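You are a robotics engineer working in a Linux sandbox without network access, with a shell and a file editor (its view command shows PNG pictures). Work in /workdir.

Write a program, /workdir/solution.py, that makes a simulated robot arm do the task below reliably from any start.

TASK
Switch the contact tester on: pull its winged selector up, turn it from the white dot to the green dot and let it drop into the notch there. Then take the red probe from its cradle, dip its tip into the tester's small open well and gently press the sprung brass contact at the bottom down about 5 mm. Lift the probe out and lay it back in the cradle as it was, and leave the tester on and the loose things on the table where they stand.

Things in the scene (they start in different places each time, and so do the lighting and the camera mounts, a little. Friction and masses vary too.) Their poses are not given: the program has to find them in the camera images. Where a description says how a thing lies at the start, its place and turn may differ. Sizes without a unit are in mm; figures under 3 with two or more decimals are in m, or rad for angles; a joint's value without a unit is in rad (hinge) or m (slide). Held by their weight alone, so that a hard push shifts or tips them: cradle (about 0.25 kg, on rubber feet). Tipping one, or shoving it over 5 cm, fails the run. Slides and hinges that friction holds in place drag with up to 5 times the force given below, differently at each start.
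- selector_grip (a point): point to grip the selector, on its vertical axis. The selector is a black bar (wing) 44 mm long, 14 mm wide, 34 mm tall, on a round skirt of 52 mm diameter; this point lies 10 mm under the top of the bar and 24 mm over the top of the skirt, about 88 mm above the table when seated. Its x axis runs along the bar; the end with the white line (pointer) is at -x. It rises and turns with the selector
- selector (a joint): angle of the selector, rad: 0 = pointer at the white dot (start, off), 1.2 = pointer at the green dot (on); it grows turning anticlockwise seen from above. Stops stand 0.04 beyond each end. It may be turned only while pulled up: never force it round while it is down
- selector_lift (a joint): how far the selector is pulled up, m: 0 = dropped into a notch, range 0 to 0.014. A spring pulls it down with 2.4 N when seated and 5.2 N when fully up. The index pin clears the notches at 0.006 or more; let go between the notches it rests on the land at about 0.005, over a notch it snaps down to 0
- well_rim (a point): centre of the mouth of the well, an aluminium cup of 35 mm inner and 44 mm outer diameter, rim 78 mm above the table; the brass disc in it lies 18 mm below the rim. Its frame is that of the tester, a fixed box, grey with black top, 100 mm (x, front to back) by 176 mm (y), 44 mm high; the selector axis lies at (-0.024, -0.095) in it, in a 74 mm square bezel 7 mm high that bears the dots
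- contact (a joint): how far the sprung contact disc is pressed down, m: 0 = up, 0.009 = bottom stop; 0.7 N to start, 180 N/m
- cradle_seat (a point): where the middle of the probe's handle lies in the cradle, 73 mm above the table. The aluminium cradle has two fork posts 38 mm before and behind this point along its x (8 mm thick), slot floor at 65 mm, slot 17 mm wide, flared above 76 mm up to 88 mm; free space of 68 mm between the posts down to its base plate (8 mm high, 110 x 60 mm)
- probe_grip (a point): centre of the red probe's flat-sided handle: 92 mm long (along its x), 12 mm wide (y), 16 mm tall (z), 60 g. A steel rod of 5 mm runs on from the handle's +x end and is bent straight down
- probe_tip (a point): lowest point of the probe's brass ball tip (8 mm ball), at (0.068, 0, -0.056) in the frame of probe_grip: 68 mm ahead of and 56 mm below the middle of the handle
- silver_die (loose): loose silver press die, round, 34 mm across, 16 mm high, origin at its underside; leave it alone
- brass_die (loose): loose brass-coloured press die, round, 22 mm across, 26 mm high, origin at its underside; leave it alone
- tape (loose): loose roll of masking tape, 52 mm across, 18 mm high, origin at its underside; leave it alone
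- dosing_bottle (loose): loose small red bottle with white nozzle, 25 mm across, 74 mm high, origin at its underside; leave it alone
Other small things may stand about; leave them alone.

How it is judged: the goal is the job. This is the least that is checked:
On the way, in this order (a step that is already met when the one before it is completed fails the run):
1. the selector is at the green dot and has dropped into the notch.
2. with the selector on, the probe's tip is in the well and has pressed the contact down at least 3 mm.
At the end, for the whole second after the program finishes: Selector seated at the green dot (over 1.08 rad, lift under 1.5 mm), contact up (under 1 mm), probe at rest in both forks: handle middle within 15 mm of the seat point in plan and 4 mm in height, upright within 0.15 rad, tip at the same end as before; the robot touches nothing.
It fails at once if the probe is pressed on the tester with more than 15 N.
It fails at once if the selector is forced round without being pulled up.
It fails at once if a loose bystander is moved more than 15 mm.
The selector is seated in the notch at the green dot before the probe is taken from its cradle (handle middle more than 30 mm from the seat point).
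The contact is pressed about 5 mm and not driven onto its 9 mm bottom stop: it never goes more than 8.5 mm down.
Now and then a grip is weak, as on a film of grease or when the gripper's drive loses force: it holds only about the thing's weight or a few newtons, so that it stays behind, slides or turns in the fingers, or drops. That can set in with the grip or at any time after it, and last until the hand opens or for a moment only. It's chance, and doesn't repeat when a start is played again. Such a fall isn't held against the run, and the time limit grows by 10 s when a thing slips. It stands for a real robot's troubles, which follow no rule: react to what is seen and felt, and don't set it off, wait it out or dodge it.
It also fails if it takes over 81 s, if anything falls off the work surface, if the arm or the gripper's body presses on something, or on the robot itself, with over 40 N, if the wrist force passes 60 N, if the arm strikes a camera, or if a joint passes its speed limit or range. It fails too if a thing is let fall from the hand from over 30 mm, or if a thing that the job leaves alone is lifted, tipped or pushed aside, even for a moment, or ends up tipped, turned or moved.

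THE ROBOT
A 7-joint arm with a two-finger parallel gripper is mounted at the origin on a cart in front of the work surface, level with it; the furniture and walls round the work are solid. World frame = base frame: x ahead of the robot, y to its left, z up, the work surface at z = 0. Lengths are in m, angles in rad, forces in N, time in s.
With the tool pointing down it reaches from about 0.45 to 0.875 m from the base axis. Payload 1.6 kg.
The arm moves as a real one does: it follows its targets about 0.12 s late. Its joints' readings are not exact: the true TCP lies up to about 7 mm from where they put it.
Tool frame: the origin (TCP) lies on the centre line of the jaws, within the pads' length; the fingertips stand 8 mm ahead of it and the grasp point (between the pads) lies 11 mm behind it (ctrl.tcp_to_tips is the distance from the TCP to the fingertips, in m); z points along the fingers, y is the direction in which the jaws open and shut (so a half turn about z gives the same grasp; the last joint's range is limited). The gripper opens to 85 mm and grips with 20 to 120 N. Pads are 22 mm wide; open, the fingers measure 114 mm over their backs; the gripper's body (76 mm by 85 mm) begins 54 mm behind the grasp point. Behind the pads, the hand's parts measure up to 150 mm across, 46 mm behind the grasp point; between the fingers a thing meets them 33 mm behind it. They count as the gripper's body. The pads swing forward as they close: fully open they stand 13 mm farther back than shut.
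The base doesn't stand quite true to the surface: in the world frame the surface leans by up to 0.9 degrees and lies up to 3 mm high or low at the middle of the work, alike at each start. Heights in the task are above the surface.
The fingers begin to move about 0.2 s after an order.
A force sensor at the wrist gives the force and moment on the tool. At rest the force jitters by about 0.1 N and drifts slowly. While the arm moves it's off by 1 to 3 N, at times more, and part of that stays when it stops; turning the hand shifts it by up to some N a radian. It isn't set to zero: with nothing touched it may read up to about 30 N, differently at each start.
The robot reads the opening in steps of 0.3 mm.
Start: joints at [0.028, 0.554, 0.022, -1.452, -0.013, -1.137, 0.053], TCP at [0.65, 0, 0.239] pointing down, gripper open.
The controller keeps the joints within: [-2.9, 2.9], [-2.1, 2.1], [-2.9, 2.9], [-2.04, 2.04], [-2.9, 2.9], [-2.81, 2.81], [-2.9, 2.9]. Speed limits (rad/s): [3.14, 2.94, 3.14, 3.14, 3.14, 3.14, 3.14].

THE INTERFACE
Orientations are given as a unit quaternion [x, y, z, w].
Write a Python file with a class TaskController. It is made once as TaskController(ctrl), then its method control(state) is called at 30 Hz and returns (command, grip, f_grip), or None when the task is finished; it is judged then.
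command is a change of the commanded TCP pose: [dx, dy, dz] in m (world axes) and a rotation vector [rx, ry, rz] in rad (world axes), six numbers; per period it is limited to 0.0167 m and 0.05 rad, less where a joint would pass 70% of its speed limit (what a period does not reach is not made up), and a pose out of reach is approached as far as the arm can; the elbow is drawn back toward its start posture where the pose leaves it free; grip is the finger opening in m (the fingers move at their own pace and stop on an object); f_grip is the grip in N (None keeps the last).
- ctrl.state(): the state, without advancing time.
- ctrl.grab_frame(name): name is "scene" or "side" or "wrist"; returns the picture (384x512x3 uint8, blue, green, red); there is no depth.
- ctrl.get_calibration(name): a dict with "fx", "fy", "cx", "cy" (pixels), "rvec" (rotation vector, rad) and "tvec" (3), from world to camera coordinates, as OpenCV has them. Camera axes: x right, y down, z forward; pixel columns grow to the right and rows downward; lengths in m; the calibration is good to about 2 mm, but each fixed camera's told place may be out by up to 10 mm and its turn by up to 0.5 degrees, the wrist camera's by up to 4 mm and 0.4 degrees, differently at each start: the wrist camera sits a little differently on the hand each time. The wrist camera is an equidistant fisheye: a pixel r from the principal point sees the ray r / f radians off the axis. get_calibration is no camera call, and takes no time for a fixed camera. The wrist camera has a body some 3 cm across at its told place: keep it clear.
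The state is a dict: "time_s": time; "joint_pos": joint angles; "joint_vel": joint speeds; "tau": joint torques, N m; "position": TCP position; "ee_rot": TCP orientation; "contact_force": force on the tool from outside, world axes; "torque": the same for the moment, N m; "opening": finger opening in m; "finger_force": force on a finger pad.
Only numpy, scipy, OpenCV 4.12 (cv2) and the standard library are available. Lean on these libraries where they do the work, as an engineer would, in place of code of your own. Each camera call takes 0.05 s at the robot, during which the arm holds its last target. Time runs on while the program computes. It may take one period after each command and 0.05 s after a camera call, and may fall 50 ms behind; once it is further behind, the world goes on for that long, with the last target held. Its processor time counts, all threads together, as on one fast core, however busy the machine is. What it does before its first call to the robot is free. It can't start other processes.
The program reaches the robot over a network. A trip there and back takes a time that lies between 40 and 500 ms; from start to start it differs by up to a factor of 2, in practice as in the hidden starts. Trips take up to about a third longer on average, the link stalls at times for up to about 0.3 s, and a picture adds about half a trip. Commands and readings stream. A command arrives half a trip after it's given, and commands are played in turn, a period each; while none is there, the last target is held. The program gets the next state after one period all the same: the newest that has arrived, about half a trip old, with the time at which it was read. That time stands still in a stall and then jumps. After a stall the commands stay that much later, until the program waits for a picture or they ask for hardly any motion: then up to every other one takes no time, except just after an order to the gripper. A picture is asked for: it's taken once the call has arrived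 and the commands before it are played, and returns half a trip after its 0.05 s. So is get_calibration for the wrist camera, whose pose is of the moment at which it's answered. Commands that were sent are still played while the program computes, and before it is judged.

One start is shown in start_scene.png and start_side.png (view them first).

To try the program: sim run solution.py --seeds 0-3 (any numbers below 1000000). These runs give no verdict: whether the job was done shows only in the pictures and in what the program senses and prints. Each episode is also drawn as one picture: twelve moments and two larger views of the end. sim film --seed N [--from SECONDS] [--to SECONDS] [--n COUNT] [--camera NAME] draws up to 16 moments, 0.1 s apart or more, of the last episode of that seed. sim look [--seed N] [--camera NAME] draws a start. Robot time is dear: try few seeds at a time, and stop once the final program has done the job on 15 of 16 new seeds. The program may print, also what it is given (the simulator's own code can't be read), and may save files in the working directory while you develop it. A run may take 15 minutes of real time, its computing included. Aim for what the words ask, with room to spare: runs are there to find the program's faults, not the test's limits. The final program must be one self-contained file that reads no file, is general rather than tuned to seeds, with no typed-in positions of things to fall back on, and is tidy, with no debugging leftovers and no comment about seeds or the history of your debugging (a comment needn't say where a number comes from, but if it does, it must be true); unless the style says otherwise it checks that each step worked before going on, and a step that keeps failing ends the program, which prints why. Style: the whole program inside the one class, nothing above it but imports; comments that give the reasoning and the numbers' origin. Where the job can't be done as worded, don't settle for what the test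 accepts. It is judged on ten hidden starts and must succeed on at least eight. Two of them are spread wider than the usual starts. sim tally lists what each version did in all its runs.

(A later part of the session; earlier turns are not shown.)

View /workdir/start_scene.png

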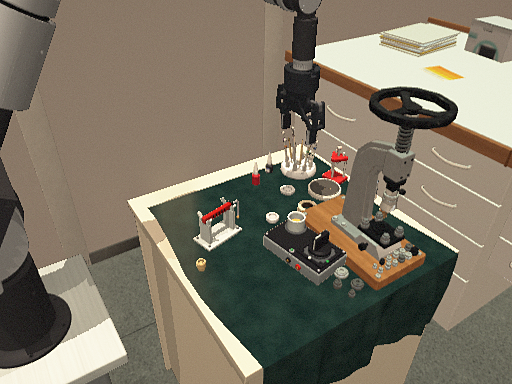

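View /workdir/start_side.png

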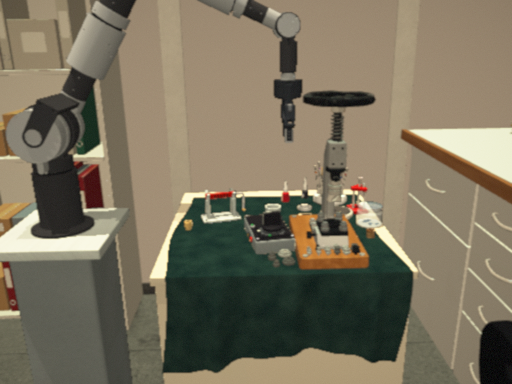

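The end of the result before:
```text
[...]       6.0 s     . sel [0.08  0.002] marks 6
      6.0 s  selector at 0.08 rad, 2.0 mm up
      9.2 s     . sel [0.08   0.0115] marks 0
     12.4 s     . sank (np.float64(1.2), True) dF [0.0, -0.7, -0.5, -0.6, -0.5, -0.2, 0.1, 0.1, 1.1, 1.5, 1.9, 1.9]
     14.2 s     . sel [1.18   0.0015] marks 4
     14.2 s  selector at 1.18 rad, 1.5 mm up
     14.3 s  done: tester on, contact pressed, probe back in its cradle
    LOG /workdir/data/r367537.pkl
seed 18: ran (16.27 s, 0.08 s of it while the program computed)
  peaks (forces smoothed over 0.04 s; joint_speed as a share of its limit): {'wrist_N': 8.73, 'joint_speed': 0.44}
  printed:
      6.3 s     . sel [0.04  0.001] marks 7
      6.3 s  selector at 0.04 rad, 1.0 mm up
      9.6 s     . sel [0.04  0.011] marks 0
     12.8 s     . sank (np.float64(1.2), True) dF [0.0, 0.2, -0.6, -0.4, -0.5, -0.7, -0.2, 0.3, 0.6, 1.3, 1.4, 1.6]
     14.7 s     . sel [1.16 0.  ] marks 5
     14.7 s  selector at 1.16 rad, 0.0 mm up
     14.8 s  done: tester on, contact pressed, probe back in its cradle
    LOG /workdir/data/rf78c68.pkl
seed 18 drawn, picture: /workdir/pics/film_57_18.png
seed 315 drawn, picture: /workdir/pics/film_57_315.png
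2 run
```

```bash
cd /workdir && md5sum solution.py && sim run solution.py --seeds 400-403 | tee dev/final_a.txt | grep -v "printed"
```

```text
755241866e63323016287a77f1332d9c  solution.py
seed 400: ran (42.49 s, 0.19 s of it while the program computed)
  peaks (forces smoothed over 0.04 s; joint_speed as a share of its limit): {'wrist_N': 9.63, 'joint_speed': 0.46}
      6.2 s  selector at 0.02 rad, -0.5 mm up
     14.7 s  selector at 1.18 rad, -1.0 mm up
     30.6 s  contact pressed 5.0 mm with 1.7 N
     41.1 s  done: tester on, contact pressed, probe back in its cradle
seed 401: ran (40.24 s, 0.09 s of it while the program computed)
  peaks (forces smoothed over 0.04 s; joint_speed as a share of its limit): {'wrist_N': 8.33, 'joint_speed': 0.33}
      6.3 s  selector at 0.04 rad, 0.5 mm up
     14.6 s  selector at 1.16 rad, 1.0 mm up
     29.6 s  contact pressed 4.9 mm with 1.5 N
     38.8 s  done: tester on, contact pressed, probe back in its cradle
seed 402: ran (48.54 s, 0.19 s of it while the program computed)
  peaks (forces smoothed over 0.04 s; joint_speed as a share of its limit): {'wrist_N': 10.04, 'joint_speed': 0.49}
      6.0 s  selector at 0.04 rad, 0.0 mm up
     14.2 s  selector at 1.20 rad, 0.0 mm up
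     22.2 s  the grip has gone weak
     37.1 s  contact pressed 5.1 mm with 1.7 N
     47.2 s  done: tester on, contact pressed, probe back in its cradle
seed 403: ran (40.33 s, 0.13 s of it while the program computed)
  peaks (forces smoothed over 0.04 s; joint_speed as a share of its limit): {'wrist_N': 7.26, 'joint_speed': 0.46}
      7.5 s  selector at 0.02 rad, -1.5 mm up
     16.1 s  selector at 1.22 rad, 0.0 mm up
     31.1 s  contact pressed 5.2 mm with 1.6 N
     39.0 s  done: tester on, contact pressed, probe back in its cradle
seed 400 drawn, picture: /workdir/pics/film_61_400.png
seed 401 drawn, picture: /workdir/pics/film_61_401.png
seed 402 drawn, picture: /workdir/pics/film_61_402.png
seed 403 drawn, picture: /workdir/pics/film_61_403.png
4 run
```

```bash
cd /workdir && sim run solution.py --seeds 404-409 | tee dev/final_b.txt | grep -v "printed"
```

View /workdir/pics/film_61_402.png

```text
seed 404: ran (36.88 s, 0.19 s of it while the program computed)
  peaks (forces smoothed over 0.04 s; joint_speed as a share of its limit): {'wrist_N': 6.95, 'joint_speed': 0.36}
      6.8 s  selector at 0.02 rad, -1.0 mm up
     15.6 s  selector at 1.20 rad, 0.0 mm up
     28.1 s  contact pressed 4.9 mm with 1.6 N
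     35.5 s  done: tester on, contact pressed, probe back in its cradle
seed 405: ran (39.48 s, 0.07 s of it while the program computed)
  peaks (forces smoothed over 0.04 s; joint_speed as a share of its limit): {'wrist_N': 7.32, 'joint_speed': 0.45}
      8.0 s  selector at 0.02 rad, -1.5 mm up
     16.5 s  selector at 1.20 rad, -0.5 mm up
     30.6 s  contact pressed 5.2 mm with 1.6 N
     38.1 s  done: tester on, contact pressed, probe back in its cradle
seed 406: ran (38.03 s, 0.13 s of it while the program computed)
  peaks (forces smoothed over 0.04 s; joint_speed as a share of its limit): {'wrist_N': 8.28, 'joint_speed': 0.33}
      7.1 s  selector at 0.04 rad, -0.5 mm up
     15.8 s  selector at 1.20 rad, 0.0 mm up
     28.9 s  contact pressed 4.9 mm with 1.7 N
     36.7 s  done: tester on, contact pressed, probe back in its cradle
seed 407: ran (38.49 s, 0.08 s of it while the program computed)
  peaks (forces smoothed over 0.04 s; joint_speed as a share of its limit): {'wrist_N': 9.34, 'joint_speed': 0.33}
      6.0 s  selector at 0.04 rad, -2.0 mm up
     14.3 s  selector at 1.18 rad, -1.0 mm up
     28.4 s  contact pressed 5.0 mm with 1.6 N
     37.1 s  done: tester on, contact pressed, probe back in its cradle
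seed 408: ran (41.04 s, 0.13 s of it while the program computed)
  peaks (forces smoothed over 0.04 s; joint_speed as a share of its limit): {'wrist_N': 7.24, 'joint_speed': 0.33}
      7.9 s  selector at 0.00 rad, 0.5 mm up
     16.6 s  selector at 1.20 rad, 0.0 mm up
     31.9 s  contact pressed 5.6 mm with 1.8 N
     39.7 s  done: tester on, contact pressed, probe back in its cradle
seed 409: ran (39.89 s, 0.14 s of it while the program computed)
  peaks (forces smoothed over 0.04 s; joint_speed as a share of its limit): {'wrist_N': 6.84, 'joint_speed': 0.38}
      7.3 s  selector at 0.02 rad, 0.5 mm up
     15.8 s  selector at 1.20 rad, -0.5 mm up
     30.3 s  contact pressed 4.9 mm with 1.6 N
     38.5 s  done: tester on, contact pressed, probe back in its cradle
seed 404 drawn, picture: /workdir/pics/film_67_404.png
seed 405 drawn, picture: /workdir/pics/film_67_405.png
seed 406 drawn, picture: /workdir/pics/film_67_406.png
seed 407 drawn, picture: /workdir/pics/film_67_407.png
seed 408 drawn, picture: /workdir/pics/film_67_408.png
seed 409 drawn, picture: /workdir/pics/film_67_409.png
6 run
```

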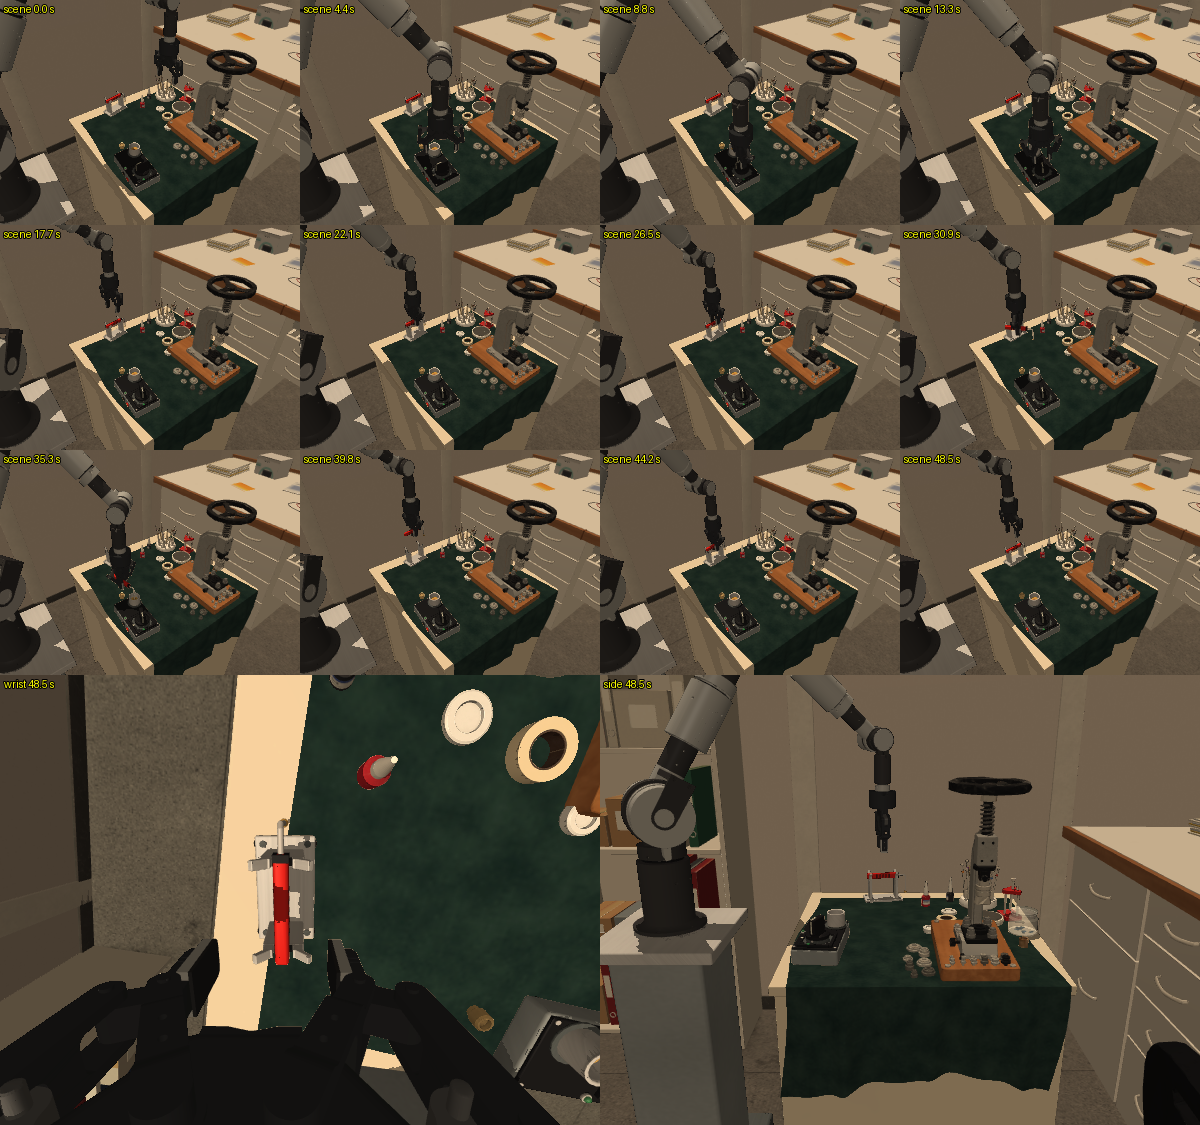

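```bash
cd /workdir && sim run solution.py --seeds 410-415 | tee dev/final_c.txt | grep -v "printed"
```

```text
seed 410: ran (40.47 s, 0.13 s of it while the program computed)
  peaks (forces smoothed over 0.04 s; joint_speed as a share of its limit): {'wrist_N': 12.5, 'joint_speed': 0.43}
      5.9 s  selector at 0.04 rad, -2.0 mm up
     14.3 s  selector at 1.22 rad, 1.5 mm up
     30.1 s  contact pressed 5.8 mm with 1.6 N
     39.1 s  done: tester on, contact pressed, probe back in its cradle
seed 411: ran (41.71 s, 0.09 s of it while the program computed)
  peaks (forces smoothed over 0.04 s; joint_speed as a share of its limit): {'wrist_N': 7.31, 'joint_speed': 0.46}
      7.9 s  selector at 0.02 rad, -1.0 mm up
     16.6 s  selector at 1.20 rad, 0.5 mm up
     31.9 s  contact pressed 4.7 mm with 1.6 N
     40.4 s  done: tester on, contact pressed, probe back in its cradle
seed 412: ran (39.11 s, 0.09 s of it while the program computed)
  peaks (forces smoothed over 0.04 s; joint_speed as a share of its limit): {'wrist_N': 33.22, 'joint_speed': 0.35}
      5.8 s  selector at 0.04 rad, -1.5 mm up
     14.1 s  selector at 1.20 rad, 0.5 mm up
     29.2 s  contact pressed 4.9 mm with 1.7 N
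     35.2 s  move ended by a force of 7 N
     37.8 s  done: tester on, contact pressed, probe back in its cradle
seed 413: ran (41.65 s, 0.14 s of it while the program computed)
  peaks (forces smoothed over 0.04 s; joint_speed as a share of its limit): {'wrist_N': 6.94, 'joint_speed': 0.33}
      7.7 s  selector at 0.00 rad, -1.5 mm up
     16.2 s  selector at 1.20 rad, -0.5 mm up
     32.2 s  contact pressed 5.6 mm with 1.8 N
     40.3 s  done: tester on, contact pressed, probe back in its cradle
seed 414: ran (42.05 s, 0.07 s of it while the program computed)
  peaks (forces smoothed over 0.04 s; joint_speed as a share of its limit): {'wrist_N': 10.79, 'joint_speed': 0.4}
      6.2 s  selector at 0.02 rad, -1.5 mm up
     14.9 s  selector at 1.20 rad, 0.0 mm up
     30.7 s  contact pressed 4.9 mm with 1.5 N
     40.7 s  done: tester on, contact pressed, probe back in its cradle
seed 415: ran (43.85 s, 0.07 s of it while the program computed)
  peaks (forces smoothed over 0.04 s; joint_speed as a share of its limit): {'wrist_N': 9.31, 'joint_speed': 0.33}
      6.5 s  selector at 0.04 rad, -1.5 mm up
     15.1 s  selector at 1.20 rad, 0.0 mm up
     20.2 s  the probe has slipped 11 mm and 0.01 rad in the fingers
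     20.2 s  the grip has gone weak
     34.3 s  contact pressed 4.9 mm with 1.7 N
     42.5 s  done: tester on, contact pressed, probe back in its cradle
seed 410 drawn, picture: /workdir/pics/film_73_410.png
seed 411 drawn, picture: /workdir/pics/film_73_411.png
seed 412 drawn, picture: /workdir/pics/film_73_412.png
seed 413 drawn, picture: /workdir/pics/film_73_413.png
seed 414 drawn, picture: /workdir/pics/film_73_414.png
seed 415 drawn, picture: /workdir/pics/film_73_415.png
6 run
```

```bash
cd /workdir && sim film --seed 412 --from 33.6 --to 37.0 --n 12 --camera wrist; sim film --seed 412 --from 33.6 --to 37.0 --n 12 --camera side
```

```text
picture: /workdir/pics/part_7_412.png
picture: /workdir/pics/part_8_412.png
```

View /workdir/pics/part_7_412.png

View /workdir/pics/film_73_412.png

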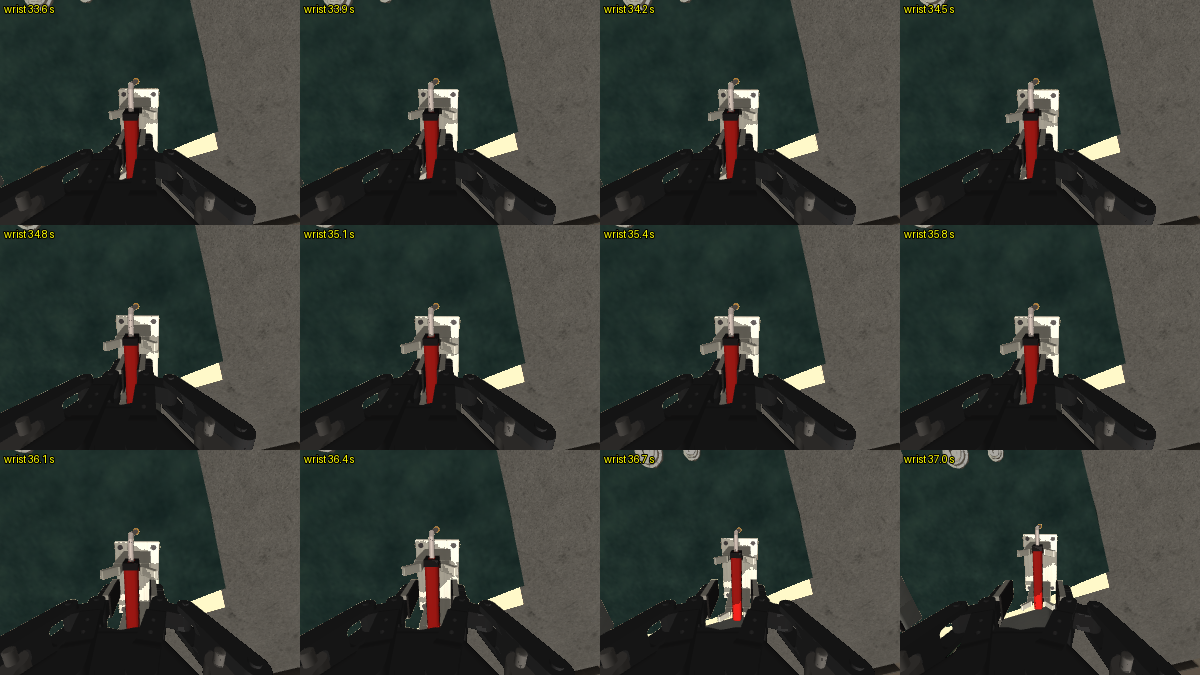

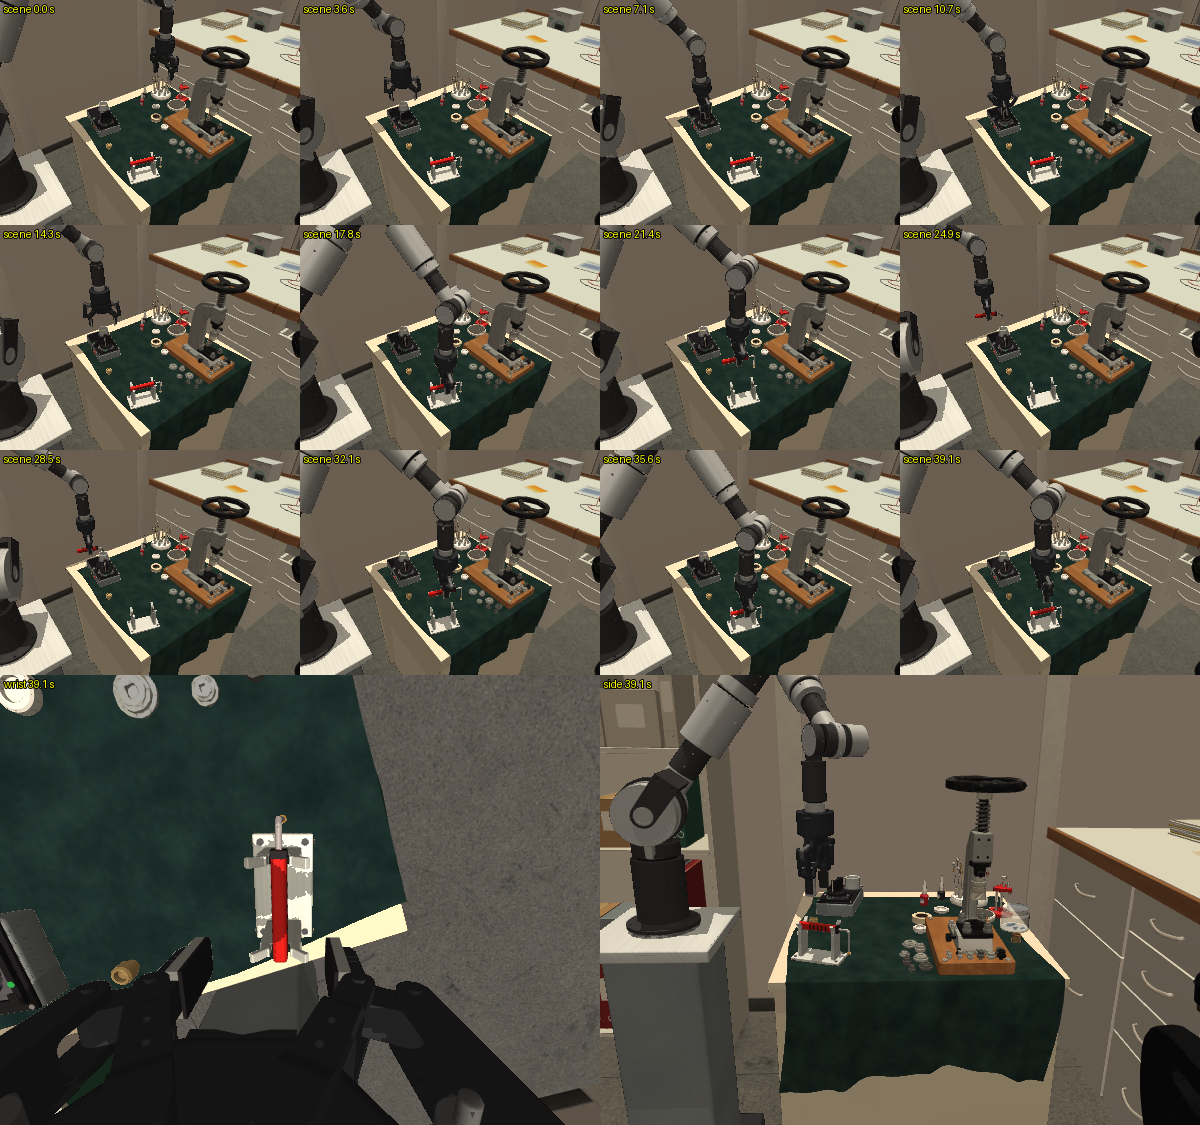

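```bash
cd /workdir && python3 - <<'P'
import cv2,glob,numpy as np
W=[];D=[]
for s in range(400,416):
    im=cv2.imread(sorted(glob.glob(f'pics/film_*_{s}.png'))[-1])
    w=im[675:1125,0:600][90:330,190:370].copy(); cv2.putText(w,str(s),(3,18),0,.6,(0,255,255),2); W.append(w)
    a=im[0:225,0:300][75:215,60:270]; b=im[450:675,900:1200][75:215,60:270]
    p=np.hstack([a,b]).copy(); cv2.putText(p,str(s),(3,18),0,.6,(0,255,255),2); D.append(p)
cv2.imwrite('m.png',np.vstack([np.hstack(W[:8]),np.hstack(W[8:])]))
cv2.imwrite('s.png',np.vstack([np.hstack(D[i:i+4]) for i in range(0,16,4)]))
P
md5sum solution.py; sim tally
```

View /workdir/m.png

View /workdir/s.png

```text
755241866e63323016287a77f1332d9c  solution.py
versions 1-6: 11 runs
version 7, dev/run.py: 3 runs, on seeds 6,9,12; peak wrist force 65 N, highest fall 78 mm, largest shift of a thing to be left alone 2 mm
version 8, dev/run.py: 1 runs, on seeds 7; peak wrist force 13 N, highest fall 0 mm, largest shift of a thing to be left alone 0 mm
version 9, dev/run.py: 2 runs, on seeds 10,12; peak wrist force 18 N, highest fall 50 mm, largest shift of a thing to be left alone 0 mm
version 10, solution.py: 10 runs, on seeds 100-109; peak wrist force 16 N, highest fall 0 mm, largest shift of a thing to be left alone 0 mm
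version 11, dev/run.py: 2 runs, on seeds 105-106; peak wrist force 11 N, highest fall 0 mm, largest shift of a thing to be left alone 0 mm
version 12, solution.py: 6 runs, on seeds 106,200-204; peak wrist force 18 N, highest fall 0 mm, largest shift of a thing to be left alone 0 mm
version 13, dev/run.py: 1 runs, on seeds 106; peak wrist force 8 N, highest fall 0 mm, largest shift of a thing to be left alone 0 mm
version 14, solution.py: 16 runs, on seeds 300-315; peak wrist force 17 N, highest fall 0 mm, largest shift of a thing to be left alone 0 mm
version 15, dev/run.py: 1 runs, on seeds 315; peak wrist force 25 N, highest fall 0 mm, largest shift of a thing to be left alone 0 mm
version 16, solution.py: 2 runs, on seeds 106,315; peak wrist force 12 N, highest fall 0 mm, largest shift of a thing to be left alone 0 mm
version 17, dev/run.py: 2 runs, on seeds 18,315; peak wrist force 10 N, highest fall 0 mm, largest shift of a thing to be left alone 0 mm
version 18, solution.py as it stands: 16 runs, on seeds 400-415; peak wrist force 33 N, highest fall 0 mm, largest shift of a thing to be left alone 0 mm
```

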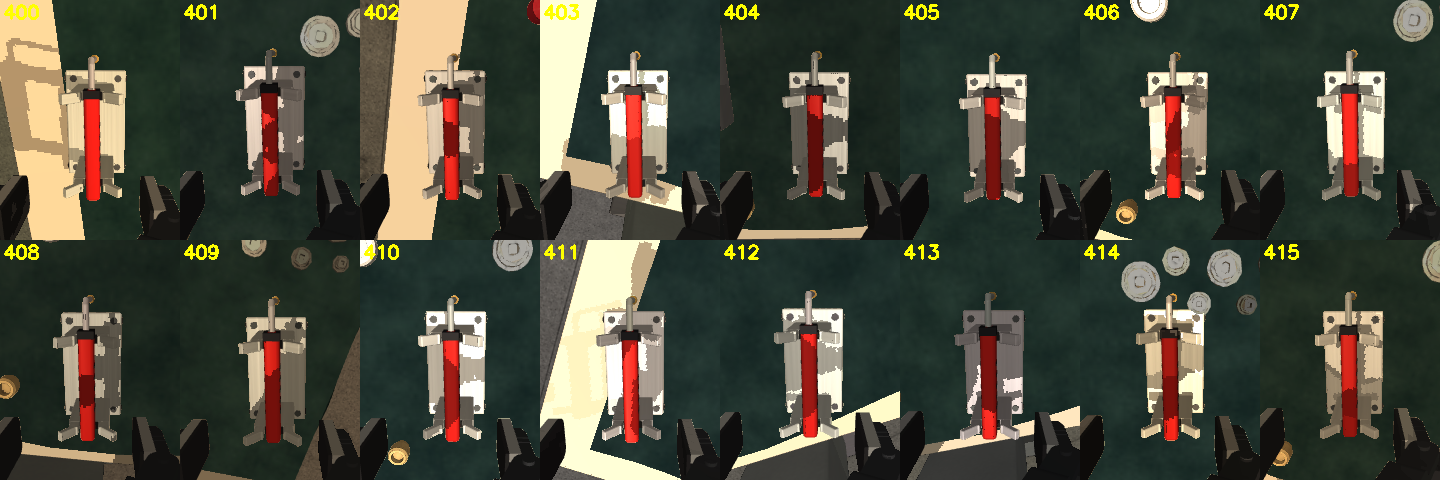

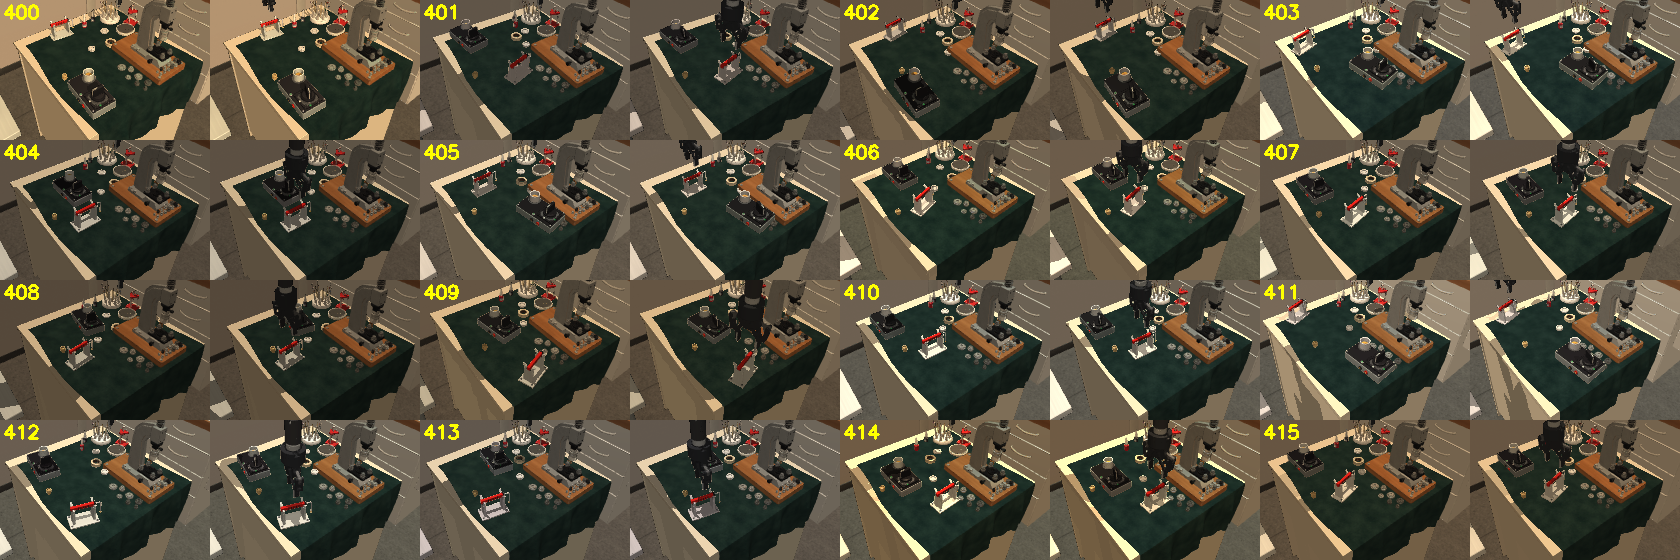

